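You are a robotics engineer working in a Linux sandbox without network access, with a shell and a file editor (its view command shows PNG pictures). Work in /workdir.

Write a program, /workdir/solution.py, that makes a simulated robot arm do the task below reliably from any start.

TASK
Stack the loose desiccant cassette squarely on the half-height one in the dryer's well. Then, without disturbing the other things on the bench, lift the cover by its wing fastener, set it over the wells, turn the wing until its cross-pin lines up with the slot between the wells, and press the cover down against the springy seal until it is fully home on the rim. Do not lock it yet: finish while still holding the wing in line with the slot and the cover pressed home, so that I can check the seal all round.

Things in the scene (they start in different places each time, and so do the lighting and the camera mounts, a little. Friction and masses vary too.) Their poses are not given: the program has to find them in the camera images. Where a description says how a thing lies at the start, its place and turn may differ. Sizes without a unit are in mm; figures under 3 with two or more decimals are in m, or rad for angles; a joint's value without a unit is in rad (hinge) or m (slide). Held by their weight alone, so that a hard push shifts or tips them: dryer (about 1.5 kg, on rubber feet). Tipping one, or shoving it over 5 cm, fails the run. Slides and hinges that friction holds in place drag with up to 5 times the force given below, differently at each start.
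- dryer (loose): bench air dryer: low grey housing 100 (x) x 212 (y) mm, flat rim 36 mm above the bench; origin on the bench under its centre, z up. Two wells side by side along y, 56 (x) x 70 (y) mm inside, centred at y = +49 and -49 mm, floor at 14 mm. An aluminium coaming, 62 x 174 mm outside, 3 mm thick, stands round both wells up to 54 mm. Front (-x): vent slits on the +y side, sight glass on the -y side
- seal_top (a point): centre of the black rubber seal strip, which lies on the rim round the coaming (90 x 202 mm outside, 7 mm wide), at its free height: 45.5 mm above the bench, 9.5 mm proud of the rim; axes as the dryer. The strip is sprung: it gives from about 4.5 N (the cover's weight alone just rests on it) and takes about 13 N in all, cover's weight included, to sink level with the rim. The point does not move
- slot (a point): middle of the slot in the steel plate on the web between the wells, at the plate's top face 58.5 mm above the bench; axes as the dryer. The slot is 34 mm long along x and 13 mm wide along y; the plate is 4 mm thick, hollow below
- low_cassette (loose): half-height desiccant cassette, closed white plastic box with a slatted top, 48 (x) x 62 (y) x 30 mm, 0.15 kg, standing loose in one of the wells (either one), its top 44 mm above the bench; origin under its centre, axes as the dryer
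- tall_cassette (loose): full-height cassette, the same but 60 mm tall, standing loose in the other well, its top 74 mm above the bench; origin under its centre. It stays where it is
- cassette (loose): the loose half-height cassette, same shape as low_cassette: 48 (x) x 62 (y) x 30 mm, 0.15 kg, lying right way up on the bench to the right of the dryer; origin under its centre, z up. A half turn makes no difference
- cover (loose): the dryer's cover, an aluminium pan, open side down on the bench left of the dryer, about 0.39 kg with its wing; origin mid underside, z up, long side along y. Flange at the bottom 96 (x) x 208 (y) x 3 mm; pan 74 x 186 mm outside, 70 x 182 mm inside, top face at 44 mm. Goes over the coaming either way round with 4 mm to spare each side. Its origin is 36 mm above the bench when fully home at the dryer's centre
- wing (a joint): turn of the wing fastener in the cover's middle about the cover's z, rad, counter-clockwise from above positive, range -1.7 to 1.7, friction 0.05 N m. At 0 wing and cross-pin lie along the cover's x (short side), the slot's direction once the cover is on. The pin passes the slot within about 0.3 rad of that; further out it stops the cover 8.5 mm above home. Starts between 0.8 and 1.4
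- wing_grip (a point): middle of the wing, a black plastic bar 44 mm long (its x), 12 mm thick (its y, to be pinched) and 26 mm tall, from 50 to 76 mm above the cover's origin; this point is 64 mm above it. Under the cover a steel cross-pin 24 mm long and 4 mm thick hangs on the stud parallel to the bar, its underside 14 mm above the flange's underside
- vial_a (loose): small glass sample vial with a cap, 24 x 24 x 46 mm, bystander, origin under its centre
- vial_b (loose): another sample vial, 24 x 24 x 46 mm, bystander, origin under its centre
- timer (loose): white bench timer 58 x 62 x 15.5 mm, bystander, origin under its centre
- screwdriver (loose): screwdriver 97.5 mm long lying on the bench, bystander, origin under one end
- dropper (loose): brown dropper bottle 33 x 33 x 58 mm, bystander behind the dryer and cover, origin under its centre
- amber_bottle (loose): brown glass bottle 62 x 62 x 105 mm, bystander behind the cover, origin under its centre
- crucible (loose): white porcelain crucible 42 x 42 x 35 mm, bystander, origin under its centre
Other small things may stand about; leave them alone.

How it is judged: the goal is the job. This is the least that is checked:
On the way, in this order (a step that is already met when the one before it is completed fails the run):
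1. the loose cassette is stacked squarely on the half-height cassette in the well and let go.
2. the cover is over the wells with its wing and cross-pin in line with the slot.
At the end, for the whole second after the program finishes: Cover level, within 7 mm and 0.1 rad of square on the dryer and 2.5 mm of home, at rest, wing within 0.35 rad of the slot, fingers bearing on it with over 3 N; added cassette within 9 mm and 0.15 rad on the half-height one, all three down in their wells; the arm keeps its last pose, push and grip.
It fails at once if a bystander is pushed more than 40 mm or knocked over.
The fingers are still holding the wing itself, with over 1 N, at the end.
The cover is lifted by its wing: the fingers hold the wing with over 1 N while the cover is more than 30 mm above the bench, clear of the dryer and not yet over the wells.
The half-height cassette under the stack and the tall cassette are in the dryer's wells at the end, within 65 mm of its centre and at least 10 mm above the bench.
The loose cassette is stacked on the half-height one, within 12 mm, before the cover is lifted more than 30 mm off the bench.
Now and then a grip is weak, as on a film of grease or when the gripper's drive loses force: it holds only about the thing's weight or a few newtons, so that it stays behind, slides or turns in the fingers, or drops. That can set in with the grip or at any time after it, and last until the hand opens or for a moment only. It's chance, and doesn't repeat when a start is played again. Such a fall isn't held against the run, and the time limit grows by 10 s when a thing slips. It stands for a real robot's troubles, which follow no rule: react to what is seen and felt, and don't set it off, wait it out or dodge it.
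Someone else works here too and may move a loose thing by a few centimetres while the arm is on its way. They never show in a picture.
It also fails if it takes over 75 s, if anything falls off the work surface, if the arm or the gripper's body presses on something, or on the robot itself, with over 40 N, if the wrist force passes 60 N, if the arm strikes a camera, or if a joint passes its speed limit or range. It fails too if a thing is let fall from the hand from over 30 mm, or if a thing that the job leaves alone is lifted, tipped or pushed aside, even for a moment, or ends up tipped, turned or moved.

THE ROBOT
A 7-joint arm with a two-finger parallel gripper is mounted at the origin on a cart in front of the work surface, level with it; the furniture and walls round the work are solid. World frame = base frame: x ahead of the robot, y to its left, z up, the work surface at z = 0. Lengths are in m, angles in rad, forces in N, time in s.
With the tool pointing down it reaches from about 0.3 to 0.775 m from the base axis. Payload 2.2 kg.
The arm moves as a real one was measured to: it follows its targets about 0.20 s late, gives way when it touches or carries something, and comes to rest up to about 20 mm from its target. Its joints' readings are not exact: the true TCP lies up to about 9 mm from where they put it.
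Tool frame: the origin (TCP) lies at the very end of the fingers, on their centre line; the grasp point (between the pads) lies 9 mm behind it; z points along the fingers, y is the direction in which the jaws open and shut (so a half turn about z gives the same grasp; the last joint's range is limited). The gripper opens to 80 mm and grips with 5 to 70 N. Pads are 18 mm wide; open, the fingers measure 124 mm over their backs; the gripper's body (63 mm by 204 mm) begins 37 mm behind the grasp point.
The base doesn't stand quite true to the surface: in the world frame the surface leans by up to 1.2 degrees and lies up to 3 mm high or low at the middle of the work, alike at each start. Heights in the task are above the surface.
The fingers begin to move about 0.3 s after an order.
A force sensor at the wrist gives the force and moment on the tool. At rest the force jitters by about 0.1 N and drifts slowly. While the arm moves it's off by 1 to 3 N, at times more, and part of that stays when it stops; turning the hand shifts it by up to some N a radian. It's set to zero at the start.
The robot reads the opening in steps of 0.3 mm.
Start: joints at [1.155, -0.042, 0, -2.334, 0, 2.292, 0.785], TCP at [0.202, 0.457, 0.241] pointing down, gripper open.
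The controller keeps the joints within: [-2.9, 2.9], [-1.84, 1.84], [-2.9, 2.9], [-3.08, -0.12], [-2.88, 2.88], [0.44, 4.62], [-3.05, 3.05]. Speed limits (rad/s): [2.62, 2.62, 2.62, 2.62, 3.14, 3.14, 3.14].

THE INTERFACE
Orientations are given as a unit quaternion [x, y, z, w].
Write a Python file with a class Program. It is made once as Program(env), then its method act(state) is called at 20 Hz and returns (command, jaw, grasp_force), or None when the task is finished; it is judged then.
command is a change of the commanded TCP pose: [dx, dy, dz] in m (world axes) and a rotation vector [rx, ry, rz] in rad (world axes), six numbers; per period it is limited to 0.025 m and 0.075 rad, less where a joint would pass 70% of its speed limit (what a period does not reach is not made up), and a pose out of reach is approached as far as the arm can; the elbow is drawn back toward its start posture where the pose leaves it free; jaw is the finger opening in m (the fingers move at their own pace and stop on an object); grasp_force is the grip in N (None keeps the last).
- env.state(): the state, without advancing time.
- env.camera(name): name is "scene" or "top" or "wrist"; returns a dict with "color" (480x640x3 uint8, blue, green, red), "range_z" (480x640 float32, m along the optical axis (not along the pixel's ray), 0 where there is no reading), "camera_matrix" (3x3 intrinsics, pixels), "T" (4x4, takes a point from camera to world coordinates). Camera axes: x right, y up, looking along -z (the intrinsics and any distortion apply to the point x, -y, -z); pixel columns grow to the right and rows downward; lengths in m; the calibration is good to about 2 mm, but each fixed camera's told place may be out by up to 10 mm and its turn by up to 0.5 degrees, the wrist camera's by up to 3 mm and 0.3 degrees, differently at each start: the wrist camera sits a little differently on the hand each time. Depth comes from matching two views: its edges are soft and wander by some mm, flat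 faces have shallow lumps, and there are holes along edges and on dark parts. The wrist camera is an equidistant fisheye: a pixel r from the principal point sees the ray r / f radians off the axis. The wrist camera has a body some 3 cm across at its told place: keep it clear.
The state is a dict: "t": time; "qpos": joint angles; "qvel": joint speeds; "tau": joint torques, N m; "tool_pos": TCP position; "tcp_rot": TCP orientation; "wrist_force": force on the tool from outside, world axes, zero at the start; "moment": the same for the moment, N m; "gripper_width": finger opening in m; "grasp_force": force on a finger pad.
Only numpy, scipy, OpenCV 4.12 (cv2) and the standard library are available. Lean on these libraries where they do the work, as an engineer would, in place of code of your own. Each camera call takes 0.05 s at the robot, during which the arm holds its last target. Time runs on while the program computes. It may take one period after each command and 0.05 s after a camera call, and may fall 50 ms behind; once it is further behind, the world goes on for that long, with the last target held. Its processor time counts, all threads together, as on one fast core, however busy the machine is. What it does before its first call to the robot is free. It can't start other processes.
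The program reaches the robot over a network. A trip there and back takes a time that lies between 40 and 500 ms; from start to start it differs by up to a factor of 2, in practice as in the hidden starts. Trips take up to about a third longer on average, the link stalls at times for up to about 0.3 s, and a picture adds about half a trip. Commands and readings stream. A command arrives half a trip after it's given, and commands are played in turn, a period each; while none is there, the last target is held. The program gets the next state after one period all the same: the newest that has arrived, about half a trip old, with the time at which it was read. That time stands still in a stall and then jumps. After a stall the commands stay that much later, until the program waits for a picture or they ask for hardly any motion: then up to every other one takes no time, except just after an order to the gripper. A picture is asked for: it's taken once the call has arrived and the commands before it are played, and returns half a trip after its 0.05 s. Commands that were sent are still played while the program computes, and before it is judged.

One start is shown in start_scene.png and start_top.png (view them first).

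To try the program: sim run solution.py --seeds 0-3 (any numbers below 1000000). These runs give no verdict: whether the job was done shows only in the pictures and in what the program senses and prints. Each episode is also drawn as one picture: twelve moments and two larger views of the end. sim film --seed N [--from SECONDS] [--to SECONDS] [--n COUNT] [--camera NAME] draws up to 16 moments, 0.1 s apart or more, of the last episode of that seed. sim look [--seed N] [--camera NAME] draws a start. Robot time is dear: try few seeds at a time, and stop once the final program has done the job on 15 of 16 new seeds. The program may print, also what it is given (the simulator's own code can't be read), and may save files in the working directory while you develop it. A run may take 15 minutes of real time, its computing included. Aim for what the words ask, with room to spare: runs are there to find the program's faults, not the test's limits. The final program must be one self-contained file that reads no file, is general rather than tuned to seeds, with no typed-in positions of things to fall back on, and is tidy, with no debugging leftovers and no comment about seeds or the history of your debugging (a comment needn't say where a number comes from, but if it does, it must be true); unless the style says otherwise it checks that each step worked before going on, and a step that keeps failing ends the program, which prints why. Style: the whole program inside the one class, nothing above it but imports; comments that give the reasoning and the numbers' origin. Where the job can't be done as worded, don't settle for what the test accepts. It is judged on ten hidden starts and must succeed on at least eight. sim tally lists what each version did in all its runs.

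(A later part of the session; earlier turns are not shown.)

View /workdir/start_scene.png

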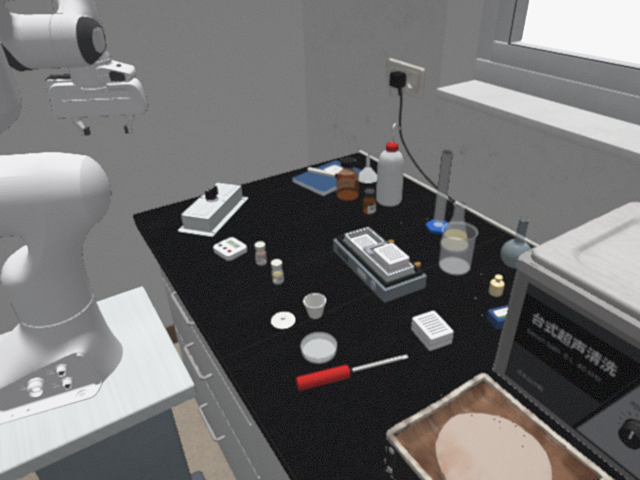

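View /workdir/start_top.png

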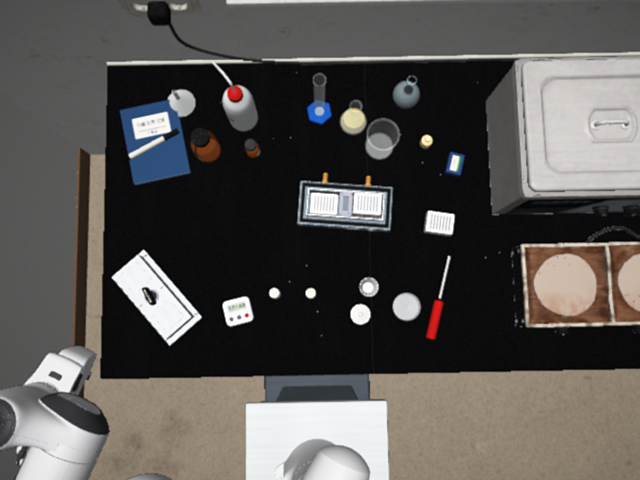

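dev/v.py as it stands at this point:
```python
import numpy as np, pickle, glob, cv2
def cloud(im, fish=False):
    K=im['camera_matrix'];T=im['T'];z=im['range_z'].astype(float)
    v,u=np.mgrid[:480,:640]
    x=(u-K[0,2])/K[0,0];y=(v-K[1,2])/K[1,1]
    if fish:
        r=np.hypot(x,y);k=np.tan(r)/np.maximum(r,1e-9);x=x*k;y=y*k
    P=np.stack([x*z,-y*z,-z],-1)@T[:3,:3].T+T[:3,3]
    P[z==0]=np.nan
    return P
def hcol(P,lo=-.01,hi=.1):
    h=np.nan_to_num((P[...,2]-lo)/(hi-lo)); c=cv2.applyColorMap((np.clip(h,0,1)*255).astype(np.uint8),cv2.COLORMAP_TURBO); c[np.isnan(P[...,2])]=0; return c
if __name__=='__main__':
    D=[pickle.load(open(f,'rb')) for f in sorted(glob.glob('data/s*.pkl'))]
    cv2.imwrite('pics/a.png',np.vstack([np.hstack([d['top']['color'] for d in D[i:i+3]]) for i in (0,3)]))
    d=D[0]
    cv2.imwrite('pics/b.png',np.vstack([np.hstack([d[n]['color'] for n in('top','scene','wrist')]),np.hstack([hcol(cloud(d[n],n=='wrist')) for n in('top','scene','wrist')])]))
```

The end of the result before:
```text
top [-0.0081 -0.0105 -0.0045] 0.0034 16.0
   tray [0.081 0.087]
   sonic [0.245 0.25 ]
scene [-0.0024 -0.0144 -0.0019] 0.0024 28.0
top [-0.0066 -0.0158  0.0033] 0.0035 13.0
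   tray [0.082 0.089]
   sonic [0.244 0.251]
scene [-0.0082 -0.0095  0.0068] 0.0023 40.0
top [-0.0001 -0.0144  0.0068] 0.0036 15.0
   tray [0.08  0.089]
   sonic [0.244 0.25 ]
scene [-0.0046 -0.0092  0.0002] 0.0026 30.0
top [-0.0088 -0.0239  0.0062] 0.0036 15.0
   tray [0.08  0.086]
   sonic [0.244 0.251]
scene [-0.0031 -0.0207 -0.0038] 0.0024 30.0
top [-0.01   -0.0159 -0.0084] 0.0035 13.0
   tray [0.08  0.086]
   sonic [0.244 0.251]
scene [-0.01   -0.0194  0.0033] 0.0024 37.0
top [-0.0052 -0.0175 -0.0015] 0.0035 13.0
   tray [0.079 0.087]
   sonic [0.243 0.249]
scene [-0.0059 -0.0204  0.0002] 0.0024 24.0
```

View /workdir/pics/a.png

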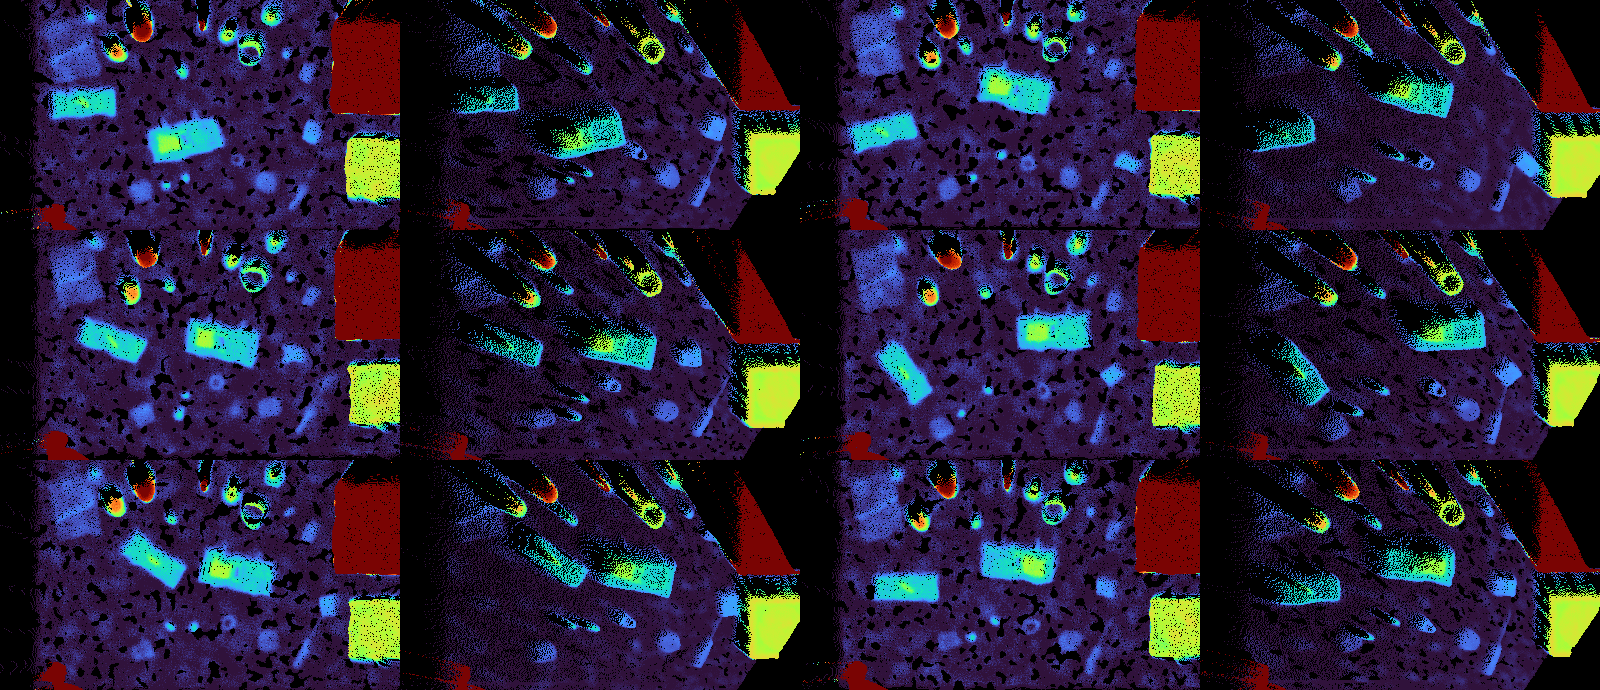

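```bash
cd /workdir; cat > dev/explore.py <<'E'
import numpy as np, pickle, os, cv2
from scipy.spatial.transform import Rotation as R
def cloud(im):
    K=im['camera_matrix'];T=im['T'];z=im['range_z'].astype(float)
    v,u=np.mgrid[:480,:640]
    x=(u-K[0,2])/K[0,0];y=(v-K[1,2])/K[1,1]
    return np.stack([x*z,-y*z,-z],-1)@T[:3,:3].T+T[:3,3]
def rough(im):
    P=cloud(im);g=im['color'].min(2);h=P[...,2]+.016*P[...,1]
    roi=(P[...,0]>.3)&(P[...,0]<.7)&(P[...,1]>-.42)&(P[...,1]<.6)&(im['range_z']>0)
    m=(roi&((g>70)|(h>.025))&(h>-.02)).astype(np.uint8)
    m=cv2.morphologyEx(cv2.morphologyEx(m,cv2.MORPH_CLOSE,np.ones((3,3))),cv2.MORPH_OPEN,np.ones((7,7)))
    n,l=cv2.connectedComponents(m);o={}
    for i in range(1,n):
        k=(l==i)&roi
        if k.sum()<100: continue
        (x,y),(a,b),t=cv2.minAreaRect(P[k][:,:2].astype(np.float32)); t=np.radians(t)
        if a>b: a,b,t=b,a,t+np.pi/2
        t=(t+np.pi/2)%np.pi-np.pi/2
        if b>.18 and a>.08: o['cover' if g[k].mean()>170 and y>.12 else 'dryer']=(x,y,t)
        elif y<-.2 and .04<a<.06 and .055<b<.08: o['cas']=(x,y,t)
    return o
class Program:
    def __init__(s, env):
        s.env=env;s.st=env.state();s.log=[];s.pics=[];s.g=s.run();s.jaw=.08;s.f=30
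        s.p=np.array([.202,.457,.241]);s.yaw=1.155
    def act(s,st):
        s.st=st;c=next(s.g,None)
        s.log.append((st,s.p.copy(),s.yaw,s.jaw))
        if c is None:
            pickle.dump((s.log,s.pics),open(f'/workdir/data/e{os.getpid()}.pkl','wb'));return None
        return c,s.jaw,s.f
    def move(s,p,yaw,v=.3,wait=14):
        p0,y0=s.p.copy(),s.yaw;p=np.array(p)
        n=int(max(np.linalg.norm(p-p0)/v,abs(yaw-y0)/.9,.3)*1.5/.05)
        for i in range(1,n+1):
            u=i/n;u=u*u*(3-2*u);q=p0+(p-p0)*u;y=y0+(yaw-y0)*u
            c=np.r_[q-s.p,0,0,y-s.yaw];s.p,s.yaw=q,y;yield c
        for i in range(wait): yield np.zeros(6)
    def pic(s,tag):
        im=s.env.camera('wrist');s.pics.append((tag,im,s.env.state()))
    def run(s):
        o=rough(s.env.camera('top'));print(o)
        x,y,t=o['cover'];yield from s.move([x,y,.17],t+1.1);s.pic('cover')
        yield from s.move([x,y,.105],t+1.1);s.pic('cover')
        yield from s.move([x,y,.18],t+1.1,wait=0)
        x,y,t=o['dryer'];yield from s.move([x,y,.18],t);s.pic('dryer')
        yield from s.move([x,y-.049,.13],t+np.pi/2);s.pic('dryer')
        for d in ([.002,0,0],[.002,0,0],[0,.002,0],[0,.002,0],[0,0,-.002],[0,0,-.002],[-.005,-.005,.005]):
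            yield from s.move(s.p+d,s.yaw,wait=12)
        s.jaw=.048;yield from s.move(s.p+[0,0,.02],s.yaw,wait=20);s.pic('j48');s.jaw=.08
        x,y,t=o['cas'];t=(t+np.pi/2+np.pi/4)%np.pi-np.pi/4
        yield from s.move([x,y,.13],t);s.pic('cas')
        yield from s.move([x,y,.08],t);s.pic('cas')
E
sim run dev/explore.py --seeds 0,2; ls data pics
```

```text
seed 0: ran (26.42 s)
  peaks (forces smoothed over 0.04 s; joint_speed as a share of its limit): {'wrist_N': 1.64, 'joint_speed': 0.28}
  printed:
    {'dryer': (0.6301961541175842, -0.047508157789707184, np.float64(-0.2534702183318718)), 'cover': (0.5006107687950134, 0.35026851296424866, np.float64(0.21345569032121348)), 'cas': (0.4122568964958191, -0.3821934759616852, np.float64(-0.5382830463748327))}
seed 2: ran (24.53 s)
  peaks (forces smoothed over 0.04 s; joint_speed as a share of its limit): {'wrist_N': 1.72, 'joint_speed': 0.29}; upsets: ['cassette was moved 19 mm at 10.6 s']
  printed:
    {'dryer': (0.5641459226608276, -0.06632396578788757, np.float64(-0.21060384426790257)), 'cover': (0.5651270747184753, 0.2617233395576477, np.float64(-0.3510958449397785)), 'cas': (0.5282788872718811, -0.2817927300930023, np.float64(0.006240605148031486))}
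seed 0 drawn, picture: /workdir/pics/film_8_0.png
seed 2 drawn, picture: /workdir/pics/film_8_2.png
2 run
data:
e1031.pkl
e1032.pkl
s0_880.pkl
s1_878.pkl
s2_881.pkl
s3_879.pkl
s4_913.pkl
s5_916.pkl

pics:
a.png
b.png
film_8_0.png
film_8_2.png
```

```bash
cd /workdir; cat > dev/v3.py <<'E'
from v import *
from scipy.spatial.transform import Rotation as R
np.set_printoptions(precision=1,suppress=True,linewidth=200)
for k,f in enumerate(sorted(glob.glob('data/e*.pkl'))):
    log,pics=pickle.load(open(f,'rb'))
    ims=[p[1] for p in pics if p[0]!='j48']
    cv2.imwrite(f'pics/c{k}.png',np.vstack([np.hstack([i['color'] for i in ims[j:j+3]]) for j in (0,3)]))
    cv2.imwrite(f'pics/d{k}.png',np.vstack([np.hstack([hcol(cloud(i,True)) for i in ims[j:j+3]]) for j in (0,3)]))
    for tag,im,st in pics:
        Rt=R.from_quat(st['tcp_rot']);print(tag,Rt.inv().apply(im['T'][:3,3]-st['tool_pos'])*1e3,np.degrees((Rt.inv()*R.from_matrix(im['T'][:3,:3])).as_euler('xyz')))
    if k==0:
      for st,p,yaw,jaw in log[::3]:
        Rd=R.from_euler('z',yaw)*R.from_euler('x',np.pi)
        print('%.2f'%st['t'],p*1e3,(st['tool_pos']-p)*1e3,(R.from_quat(st['tcp_rot'])*Rd.inv()).as_rotvec()*1e3,st['wrist_force'],'%.1f'%(st['gripper_width']*1e3),jaw)
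E
python3 dev/v3.py
```

View /workdir/pics/c0.png

View /workdir/pics/d0.png

View /workdir/pics/c1.png

```text
cover [ 83.9   5.6 -92.7] [157.6   0.1  90. ]
cover [ 83.8   5.9 -92.7] [157.6   0.1  90. ]
dryer [ 83.6   5.7 -92.9] [157.7   0.1  90. ]
dryer [ 83.8   5.9 -92.7] [157.7  -0.   90. ]
j48 [ 83.8   5.9 -92.7] [157.7  -0.   90. ]
cas [ 83.8   5.9 -92.6] [157.6  -0.   90. ]
cas [ 83.8   5.9 -92.6] [157.6  -0.   90. ]
0.00 [202.9 456.7 240.8] [-1.7 -1.1 -2.5] [-6.4  2.8 -0.5] [0. 0. 0.] 80.4 0.08
0.37 [214.8 452.4 237.9] [-13.7   3.2   0.3] [-6.4  2.8 -6.8] [-0.1 -0.2 -0.1] 80.4 0.08
0.49 [238.6 443.9 232.3] [-37.4  11.7   6. ] [ -6.4   2.8 -19.4] [-0.1  0.  -0.1] 80.4 0.08
0.66 [271.3 432.2 224.5] [-68.9  22.8  13.6] [ -6.8   3.  -39.3] [-0.9  0.5  0.2] 80.4 0.08
0.82 [309.8 418.5 215.4] [-96.2  30.9  20.4] [-10.8   5.4 -58.3] [-2.1  0.6  0.6] 79.9 0.08
0.97 [351.3 403.6 205.5] [-113.5   33.6   24.7] [-15.7   9.  -71. ] [-1.6 -0.2 -0.6] 79.9 0.08
1.12 [392.8 388.8 195.6] [-121.3   32.7   26.5] [-15.8   9.2 -77.9] [-1.2  0.7 -0.1] 79.9 0.08
1.25 [431.4 375.  186.5] [-125.5   31.9   28. ] [-16.4   6.7 -80.4] [-0.6  0.   0. ] 79.9 0.08
1.41 [464.  363.4 178.7] [-115.1   26.4   26.3] [-19.3   2.3 -73.2] [-0.3  1.  -0.7] 79.9 0.08
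1.54 [487.8 354.9 173.1] [-103.5   21.4   23.8] [-20.    2.6 -66.4] [-0.4  0.8 -0.3] 79.9 0.08
1.72 [499.8 350.6 170.2] [-72.4  10.   16.1] [-20.2   4.1 -49.3] [ 0.7  1.2 -0.4] 79.9 0.08
1.85 [500.6 350.3 170. ] [-45.1   0.9   8.8] [-19.4   3.  -34.6] [ 0.9 -0.3 -0.6] 79.9 0.08
2.01 [500.6 350.3 170. ] [-19.5  -7.1   1.3] [-19.5  -0.5 -21.5] [ 0.7 -0.5 -0.2] 79.9 0.08
2.16 [500.6 350.3 170. ] [ -6.5 -10.1  -3.3] [-21.2  -3.5 -15.3] [ 0.2 -0.  -0.7] 79.9 0.08
2.31 [500.6 350.3 170. ] [-4.2 -7.9 -4.8] [-19.8  -3.8 -12.1] [-0.2  0.5  0.1] 79.9 0.08
2.46 [500.6 350.3 170. ] [-4.9 -5.1 -4.4] [-16.7  -3.4  -8.4] [-0.3  0.3 -0.3] 79.9 0.08
2.93 [500.6 350.3 149.4] [-4.9 -4.5 16.1] [-10.6   0.4  -9.5] [ 0.  -0.  -0.3] 79.9 0.08
3.08 [500.6 350.3 115.2] [-4.9 -4.4 50.4] [-10.3   0.6  -9.5] [ 0.1  0.  -0.2] 79.9 0.08
3.23 [500.6 350.3 105. ] [-5.8 -4.6 57.2] [-12.7   5.3  -9. ] [-0.4 -0.6  1.5] 79.9 0.08
3.38 [500.6 350.3 105. ] [-5.4 -4.4 36.1] [-16.8   7.9  -8.2] [-0.3  0.1  0.3] 79.9 0.08
3.52 [500.6 350.3 105. ] [-5.8 -5.2  7.4] [-23.5  11.8  -7.4] [ 0.4  0.2 -2. ] 79.9 0.08
3.67 [500.6 350.3 105. ] [-6.8 -6.2 -7.5] [-27.4  16.   -7.2] [-0.5  0.1 -1.4] 79.9 0.08
3.83 [500.6 350.3 105. ] [-6.  -5.5 -7.8] [-24.4  15.3  -7.6] [ 0.1 -0.  -0.1] 79.9 0.08
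4.27 [500.6 350.3 116.7] [ -4.8  -4.  -18.2] [-17.8  15.5  -8.8] [-0.2  0.3 -0.1] 79.9 0.08
4.42 [500.6 350.3 156.3] [ -4.8  -4.  -57.8] [-17.5  15.9  -9.1] [-0.2  0.4 -0.2] 79.9 0.08
4.57 [500.6 350.3 180. ] [ -4.1  -3.4 -80.5] [-15.8  14.1  -9. ] [-0.2  0.  -1.2] 79.9 0.08
4.72 [501.9 346.4 180. ] [ -1.9   3.6 -64.3] [-8.   7.6  6.4] [-0.2  0.1 -1.9] 79.9 0.08
4.88 [505.4 335.6 180. ] [ -2.8  17.  -29.2] [-0.6  4.7 51.2] [ 0.1 -0.2  0.7] 79.9 0.08
5.03 [510.9 318.6 180. ] [-7.8 33.1 -5.1] [  7.   -0.1 116.1] [-0.3  0.3  1.3] 79.9 0.08
5.17 [518.1 296.5 180. ] [-12.6  49.7  -2.2] [  7.1   0.8 186.9] [-0.6 -0.4 -0.3] 79.9 0.08
5.32 [526.7 270.1 180. ] [-17.8  63.1  -6.5] [  2.3   9.5 245.5] [-0.2  0.4 -1.3] 79.9 0.08
5.47 [536.4 240.3 180. ] [-19.8  72.3  -9.7] [ -4.4  15.8 288.6] [-0.4  0.4 -0.2] 79.9 0.08
5.62 [546.9 208.  180. ] [-21.2  79.2  -9.9] [-10.6  18.8 325.1] [-0.5  0.7 -0.2] 79.9 0.08
5.78 [557.9 174.3 180. ] [-22.7  83.4  -9. ] [-16.4  21.2 352.2] [ 0.2 -0.8  0.1] 79.9 0.08
5.92 [569.1 139.9 180. ] [-24.7  87.2  -8.1] [-20.7  23.6 376.3] [ 0.7 -0.5  0.6] 79.9 0.08
6.08 [580.2 105.8 180. ] [-25.3  85.6  -7.6] [-21.   25.3 375.7] [0.  1.  0.3] 79.9 0.08
6.19 [590.9  73.  180. ] [-28.1  91.4  -7.4] [-19.6  26.5 401.7] [ 0.1 -1.   0.1] 79.9 0.08
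6.38 [600.9  42.3 180. ] [-27.1  79.4  -6.3] [-17.   25.3 358.3] [ 1.  -0.4 -0.5] 79.9 0.08
6.51 [609.9  14.6 180. ] [-30.2  76.6  -5.5] [-13.9  24.2 349.5] [-1.4 -0.9 -0.7] 79.9 0.08
6.66 [617.7  -9.  180. ] [-31.6  68.2  -3.5] [-10.3  19.2 315.8] [ 1.9 -0.5 -0.1] 79.9 0.08
6.83 [623.8 -27.8 180. ] [-28.9  55.7  -1.7] [ -8.7  10.2 264. ] [ 1.5 -1.   0.2] 79.9 0.08
6.96 [628.  -40.8 180. ] [-25.6  46.5  -1.8] [ -9.2   3.7 223.5] [ 0.1 -1.   0.3] 79.9 0.08
7.11 [630.1 -47.1 180. ] [-20.3  30.9  -2.8] [-10.2   1.  159.2] [ 0.3 -0.3  0.3] 79.9 0.08
7.28 [630.2 -47.5 180. ] [-14.   12.2  -3.4] [-11.9   1.   84.8] [ 0.6 -1.3 -0.6] 79.9 0.08
7.41 [630.2 -47.5 180. ] [-10.4   1.6  -3.6] [-14.3   1.5  44.3] [ 0.3 -0.7  0.1] 79.9 0.08
7.57 [630.2 -47.5 180. ] [-7.8 -2.8 -4. ] [-12.7   1.5  21.9] [ 0.7 -0.7 -0.2] 79.9 0.08
7.72 [630.2 -47.5 180. ] [-6.8 -1.2 -4.5] [-7.4  0.9 15.5] [ 0.8 -0.4 -0.3] 79.9 0.08
7.88 [630.2 -47.5 180. ] [-6.3  0.7 -4.8] [-1.5  0.5 12.5] [ 0.8 -0.3  0. ] 79.9 0.08
8.32 [630.2 -48.  179.5] [-5.7  1.7 -5.1] [ 7.5  0.6 -6.8] [ 0.4 -0.6  0.2] 79.9 0.08
8.47 [630.2 -49.3 178.2] [-5.6  3.  -3.7] [  7.7   0.6 -49.7] [ 0.3 -0.9  0.2] 79.9 0.08
8.61 [630.2 -51.4 176. ] [-5.6  5.4 -1.8] [   6.8    1.4 -112.8] [ 0.4 -1.  -0.2] 79.9 0.08
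8.77 [630.2 -54.1 173.2] [-5.8  8.1  0.4] [   3.7    3.3 -187.9] [ 1.  -0.6 -0.3] 79.9 0.08
8.91 [630.2 -57.4 169.9] [-6.1 10.4  2.9] [   2.5    5.1 -252.1] [ 0.5 -1.   0.1] 79.9 0.08
9.04 [630.2 -61.1 166.2] [-6.7 12.   5.5] [   2.1    7.5 -312.5] [ 0.2 -0.8  0.3] 79.9 0.08
9.21 [630.2 -65.  162.1] [-7.7 12.6  6.8] [   1.6   12.4 -342.8] [-0.1 -1.2 -0.6] 79.9 0.08
9.36 [630.2 -69.2 157.9] [-8.9 13.3  7.7] [   0.9   18.  -370.6] [ 0.8  0.2 -0.1] 79.9 0.08
9.45 [630.2 -73.4 153.6] [-9.6 15.3  9.9] [  -0.2   21.5 -435.2] [ 0.6 -0.3  0.4] 79.9 0.08
9.67 [630.2 -77.6 149.3] [-10.   13.7   8.7] [  -0.3   24.  -387.9] [ 0.5 -0.9  0.7] 79.9 0.08
9.80 [630.2 -81.7 145.1] [-10.1  14.1   9.3] [  -0.9   24.3 -409.3] [0.5 0.1 0.3] 79.9 0.08
9.95 [630.2 -85.4 141.3] [-10.   14.    9.1] [  -1.2   24.3 -399.3] [ 0.   0.2 -0.5] 79.9 0.08
10.10 [630.2 -88.9 137.8] [-10.1  13.2   8.3] [  -1.3   24.3 -376.2] [ 0.8 -0.   0.2] 79.9 0.08
10.27 [630.2 -91.8 134.8] [-10.1  11.6   6.8] [  -0.9   24.3 -327.8] [-0.6 -0.2 -0.6] 79.9 0.08
10.40 [630.2 -94.1 132.5] [-10.   10.5   5.8] [  -0.6   24.3 -296.1] [-0.2  0.5  0.2] 79.9 0.08
10.56 [630.2 -95.7 130.8] [-10.    8.6   3.9] [   0.2   24.3 -234.1] [0.2 0.1 0.1] 79.9 0.08
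10.69 [630.2 -96.5 130.1] [-9.9  6.9  2.1] [   0.9   24.2 -177.1] [0.5 0.  0.6] 79.9 0.08
10.85 [630.2 -96.5 130. ] [-9.8  4.6 -0.2] [   2.1   24.1 -101.7] [-0.5 -0.2 -0.4] 79.9 0.08
11.02 [630.2 -96.5 130. ] [-9.6  3.  -1.9] [  3.1  24.  -48.3] [-0.  -0.2 -0.1] 79.9 0.08
11.17 [630.2 -96.5 130. ] [-9.4  2.7 -2.5] [  3.5  23.9 -26.7] [-0.8  0.2 -0.4] 79.9 0.08
11.32 [630.2 -96.5 130. ] [-9.3  2.6 -2.5] [  3.5  23.6 -19.9] [-0.7 -0.2 -0.4] 79.9 0.08
11.45 [630.2 -96.5 130. ] [-9.2  2.6 -2.4] [  3.5  23.4 -17.7] [-0.6  0.2 -0.4] 79.9 0.08
11.92 [630.8 -96.5 130. ] [-9.8  2.6 -2.4] [  3.5  23.3 -15. ] [-0.2  0.1 -0.3] 79.9 0.08
12.06 [631.9 -96.5 130. ] [-10.8   2.6  -2.4] [  3.5  23.3 -14.9] [-0.1  0.3 -0.3] 79.9 0.08
12.22 [632.2 -96.5 130. ] [-11.    2.6  -2.3] [  3.5  23.  -14.5] [-0.4  0.3 -0.3] 79.9 0.08
12.35 [632.2 -96.5 130. ] [-10.4   2.5  -2.1] [  3.4  22.1 -14.2] [-0.3  0.5 -0.1] 79.9 0.08
12.52 [632.2 -96.5 130. ] [-9.5  2.2 -2.1] [  3.3  21.1 -13.7] [-0.   0.4 -0.3] 79.9 0.08
12.67 [632.2 -96.5 130. ] [-9.3  1.7 -2.3] [  2.9  21.  -13.5] [-0.4  0.1 -0.2] 79.9 0.08
12.80 [632.3 -96.5 130. ] [-9.3  1.3 -2.4] [  2.1  21.2 -13.2] [-0.1  0.5 -0. ] 79.9 0.08
12.97 [633.2 -96.5 130. ] [-10.2   1.1  -2.4] [  0.7  21.3 -12.5] [ 0.   0.2 -0. ] 79.9 0.08
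13.12 [634.1 -96.5 130. ] [-11.1   1.1  -2.4] [ -0.4  21.4 -11.9] [-0.   0.2  0.1] 79.9 0.08
13.28 [634.2 -96.5 130. ] [-10.9   1.   -2.3] [ -1.5  21.1 -11.4] [-0.3 -0.  -0.4] 79.9 0.08
13.43 [634.2 -96.5 130. ] [-10.    0.8  -2.2] [ -2.7  20.2 -11. ] [-0.5  0.4  0.1] 79.9 0.08
13.57 [634.2 -96.5 130. ] [-9.3  0.7 -2.4] [ -3.7  19.7 -10.6] [-0.4  0.1 -0.2] 79.9 0.08
13.72 [634.2 -96.5 130. ] [-9.   0.6 -2.5] [ -4.6  19.7 -10.2] [-0.6 -0.  -0.1] 79.9 0.08
13.86 [634.2 -96.2 130. ] [-9.   0.1 -2.6] [-5.3 19.8 -9.9] [-0.5  0.  -0.1] 79.9 0.08
14.03 [634.2 -95.1 130. ] [-9.  -1.  -2.6] [-6.2 19.9 -9.5] [-0.5  0.2 -0.1] 79.9 0.08
14.17 [634.2 -94.5 130. ] [-9.  -1.7 -2.6] [-6.9 20.  -9.2] [-0.5  0.4  0.1] 79.9 0.08
14.32 [634.2 -94.5 130. ] [-8.9 -1.3 -2.6] [-7.4 20.1 -8.5] [-0.3  0.2 -0.2] 79.9 0.08
14.47 [634.2 -94.5 130. ] [-8.8 -0.3 -2.6] [-7.3 20.1 -7.6] [-0.2 -0.1  0.1] 79.9 0.08
14.61 [634.2 -94.5 130. ] [-8.7  0.2 -2.6] [-7.4 20.1 -7.2] [-0.4 -0.1 -0.1] 79.9 0.08
14.77 [634.2 -94.5 130. ] [-8.7  0.2 -2.6] [-7.5 20.2 -7.7] [-0.2  0.  -0.1] 79.9 0.08
14.90 [634.2 -93.9 130. ] [-8.7 -0.5 -2.6] [-7.6 20.2 -8.3] [-0.4 -0.2 -0.1] 79.9 0.08
15.07 [634.2 -92.8 130. ] [-8.7 -1.6 -2.6] [-7.6 20.2 -8.7] [-0.4  0.  -0.3] 79.9 0.08
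15.22 [634.2 -92.5 130. ] [-8.7 -1.8 -2.7] [-7.6 20.3 -8.8] [-0.4 -0.   0.1] 79.9 0.08
15.37 [634.2 -92.5 130. ] [-8.6 -1.1 -2.7] [-7.4 20.2 -8.2] [-0.3 -0.1 -0.4] 79.9 0.08
15.53 [634.2 -92.5 130. ] [-8.5 -0.1 -2.7] [-7.3 20.2 -7.2] [-0.6 -0.1 -0.3] 79.9 0.08
15.65 [634.2 -92.5 130. ] [-8.4  0.2 -2.7] [-7.3 20.3 -7. ] [-0.  -0.2 -0.2] 79.9 0.08
15.80 [634.2 -92.5 129.9] [-8.5  0.1 -2.6] [-7.4 20.3 -7.4] [-0.2  0.1 -0.3] 79.9 0.08
15.97 [634.2 -92.5 129. ] [-8.5 -0.  -1.7] [-7.5 20.3 -8. ] [-0.4  0.4 -0.2] 79.9 0.08
16.12 [634.2 -92.5 128.1] [-8.5 -0.  -0.8] [-7.5 20.3 -8.2] [-0.3  0.2 -0.3] 79.9 0.08
16.27 [634.2 -92.5 128. ] [-8.5  0.  -0.8] [-7.5 20.5 -8.4] [-0.3 -0.1  0. ] 79.9 0.08
16.40 [634.2 -92.5 128. ] [-8.7  0.1 -1.3] [-7.4 21.4 -8.6] [-0.8 -0.1 -0.1] 79.9 0.08
16.55 [634.2 -92.5 128. ] [-8.9  0.1 -2.2] [-7.3 22.7 -8.7] [-0.2  0.4 -0.2] 79.9 0.08
16.71 [634.2 -92.5 128. ] [-9.   0.1 -2.4] [-7.2 23.1 -8.8] [-0.1  0.4 -0.1] 79.9 0.08
16.87 [634.2 -92.5 127.7] [-9.   0.1 -2.1] [-7.2 23.1 -8.8] [-0.2  0.4 -0.3] 79.9 0.08
17.02 [634.2 -92.5 126.6] [-9.   0.1 -1.1] [-7.2 23.1 -8.8] [-0.1  0.3 -0.3] 79.9 0.08
17.18 [634.2 -92.5 126. ] [-9.   0.1 -0.5] [-7.2 23.1 -8.8] [-0.2  0.3 -0.2] 79.9 0.08
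17.31 [634.2 -92.5 126. ] [-9.1  0.2 -0.6] [-7.1 23.4 -8.8] [-0.5  0.2 -0.3] 79.9 0.08
17.48 [634.2 -92.5 126. ] [-9.3  0.2 -1.5] [-6.9 24.4 -8.8] [-0.3  0.  -0.4] 79.9 0.08
17.62 [634.2 -92.5 126. ] [-9.4  0.2 -2.2] [-6.9 24.7 -8.8] [-0.5 -0.1 -0.7] 79.9 0.08
17.77 [634.2 -92.5 126. ] [-9.4  0.2 -2.3] [-6.9 24.8 -8.8] [-0.4  0.  -0.5] 79.9 0.08
17.92 [632.6 -94.1 127.6] [-7.8  1.8 -3.9] [-6.9 24.7 -8.8] [-0.6 -0.  -0.4] 79.9 0.08
18.07 [630.  -96.7 130.2] [-5.1  4.4 -6.6] [-6.9 24.7 -8.8] [-0.6  0.1 -0.3] 79.9 0.08
18.22 [629.2 -97.5 131. ] [-4.4  5.  -7.3] [-6.9 24.7 -8.7] [-0.6 -0.2 -0.5] 79.9 0.08
18.36 [629.2 -97.5 131. ] [-4.6  3.4 -7.4] [-7.5 24.9 -8.5] [-0.3 -0.1  0.2] 79.9 0.08
18.52 [629.2 -97.5 131. ] [-5.   1.  -7.4] [-8.5 25.1 -8.4] [-0.3 -0.1  0.1] 79.9 0.08
18.66 [629.2 -97.5 131. ] [-5.1  0.2 -7.4] [-8.8 25.2 -8.4] [-0.1  0.2 -0.4] 79.9 0.08
18.82 [629.2 -97.5 131.9] [-5.1  0.2 -8.2] [-8.8 25.2 -8.3] [-0.2  0.2 -0.2] 79.9 0.048
18.98 [629.2 -97.5 141. ] [ -5.1   0.2 -17.4] [-8.7 25.2 -8.2] [-0.4  0.1 -0.2] 79.9 0.048
19.11 [629.2 -97.5 150.1] [ -5.1   0.2 -26.5] [-8.7 25.2 -8.2] [-0.1 -0.  -0. ] 79.9 0.048
19.27 [629.2 -97.5 151. ] [ -4.4   0.1 -26.3] [-9.  23.  -8.2] [-0.6  0.2 -0.7] 79.9 0.048
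19.41 [629.2 -97.5 151. ] [ -2.2  -0.2 -20.7] [-10.5  13.8  -8.3] [-0.2  0.1 -0.7] 73.8 0.048
19.57 [629.2 -97.5 151. ] [ -0.2  -0.5 -12.1] [-12.    3.9  -8.4] [ 0.  -0.1  0.3] 58.6 0.048
19.73 [629.2 -97.5 151. ] [ 0.1 -0.6 -8.8] [-12.3   1.5  -8.5] [-0.4  0.1  0.4] 48.6 0.048
19.88 [629.2 -97.5 151. ] [ 0.  -0.6 -8.8] [-12.2   1.9  -8.5] [-0.6  0.  -0. ] 48.1 0.048
20.01 [629.2 -97.5 151. ] [-0.  -0.6 -8.8] [-12.2   2.1  -8.5] [-0.5  0.2 -0.1] 48.1 0.048
20.17 [629.2 -97.5 151. ] [-0.  -0.6 -8.8] [-12.2   2.1  -8.4] [-0.4  0.2  0.1] 48.1 0.048
20.63 [ 624.7 -103.4  150.6] [ 4.5  5.3 -8.4] [-12.2   2.1  -2.5] [-0.2  0.1 -0. ] 48.1 0.08
20.79 [ 612.3 -119.7  149.4] [16.9 21.6 -7.2] [-12.1   2.2  13.8] [-0.2  0.1 -0.1] 48.1 0.08
20.93 [ 593.5 -144.3  147.5] [35.4 44.9 -5.4] [-12.5   2.5  36.8] [-0.4  0.4 -0.5] 48.1 0.08
21.07 [ 570.2 -175.   145.3] [55.3 67.9 -4.4] [-14.2   7.3  59.6] [ 1.   0.7 -0. ] 52.2 0.08
21.24 [ 543.8 -209.6  142.7] [67.1 81.3 -4.7] [-13.   22.9  73.9] [1.2 0.8 0.2] 67.8 0.08
21.38 [ 516.1 -245.9  140.1] [76.3 89.7 -3.8] [-10.8  29.7  84.4] [-0.5  0.9 -0.3] 78.9 0.08
21.54 [ 488.6 -282.   137.4] [77.5 88.6 -3.2] [-8.6 32.4 85.5] [-1.1  0.7  0.7] 79.9 0.08
21.67 [ 463.1 -315.5  134.9] [79.5 91.4 -2.6] [-6.5 33.6 89.2] [-0.1  0.9 -0.6] 79.9 0.08
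21.82 [ 441.1 -344.4  132.8] [72.1 83.7 -2.6] [-3.9 34.4 81.8] [ 1.   0.4 -0. ] 79.9 0.08
21.98 [ 424.3 -366.4  131.2] [58.  68.5 -3.1] [-1.1 34.3 65.8] [-0.8 -0.3  0. ] 79.9 0.08
22.12 [ 414.3 -379.5  130.2] [43.5 52.5 -3.9] [ 1.1 33.8 48.8] [-0.3 -1.   0.2] 79.9 0.08
22.15 [ 412.3 -382.2  130. ] [41.5 50.3 -4. ] [ 1.4 33.7 46.6] [-0.3  0.  -0.8] 79.9 0.08
22.44 [ 412.3 -382.2  130. ] [ 7.  10.  -5.4] [ 4.6 31.8  4.9] [-1.2 -0.7 -0.2] 79.9 0.08
22.57 [ 412.3 -382.2  130. ] [ 4.3  6.8 -5.4] [ 5.2 31.1  0.9] [-0.1  0.3  0.1] 79.9 0.08
22.74 [ 412.3 -382.2  130. ] [ 1.8  4.  -5.4] [ 5.1 30.7 -3.7] [-0.1  0.2  0.4] 79.9 0.08
22.87 [ 412.3 -382.2  130. ] [-0.6  1.3 -5.4] [ 5.2 30.6 -7.2] [ 0.3  0.7 -0.1] 79.9 0.08
23.49 [ 412.3 -382.2  122.2] [-0.5  1.4  2. ] [10.5 25.6 -8.9] [ 0.1  0.5 -0. ] 79.9 0.08
23.65 [ 412.3 -382.2   95.8] [-0.6  1.3 28.3] [10.9 25.2 -9.4] [-0.1 -0.2 -0.1] 79.9 0.08
23.79 [ 412.3 -382.2   80. ] [-0.5  1.5 43.6] [10.4 23.7 -9.2] [0.3 0.1 0.6] 79.9 0.08
23.94 [ 412.3 -382.2   80. ] [-1.6  2.9 34.5] [ 7.2 19.9 -8.7] [1.  0.  1.1] 79.9 0.08
24.06 [ 412.3 -382.2   80. ] [-3.2  4.  18.7] [ 6.4 21.7 -8.1] [-0.7  0.5 -0.9] 79.9 0.08
24.06 [ 412.3 -382.2   80. ] [-3.2  4.  18.7] [ 6.4 21.7 -8.1] [-0.7  0.5 -0.9] 79.9 0.08
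24.40 [ 412.3 -382.2   80. ] [-5.4  5.5 -5.2] [ 9.2 27.3 -7.7] [-0.1 -0.1  0.3] 79.9 0.08
24.53 [ 412.3 -382.2   80. ] [-5.1  5.2 -5. ] [ 8.5 26.  -7.9] [-0.3 -0.1  0.2] 79.9 0.08
cover [ 83.7   5.7 -92.8] [157.7   0.2  90. ]
cover [ 83.8   5.9 -92.8] [157.7   0.   90.1]
dryer [ 83.7   5.5 -93. ] [157.7   0.1  89.9]
dryer [ 83.8   5.9 -92.7] [157.7  -0.   90. ]
j48 [ 83.8   5.9 -92.7] [157.7  -0.   90. ]
cas [ 83.7   5.9 -92.7] [157.7  -0.   90. ]
cas [ 83.7   5.9 -92.7] [157.7  -0.   90. ]
```

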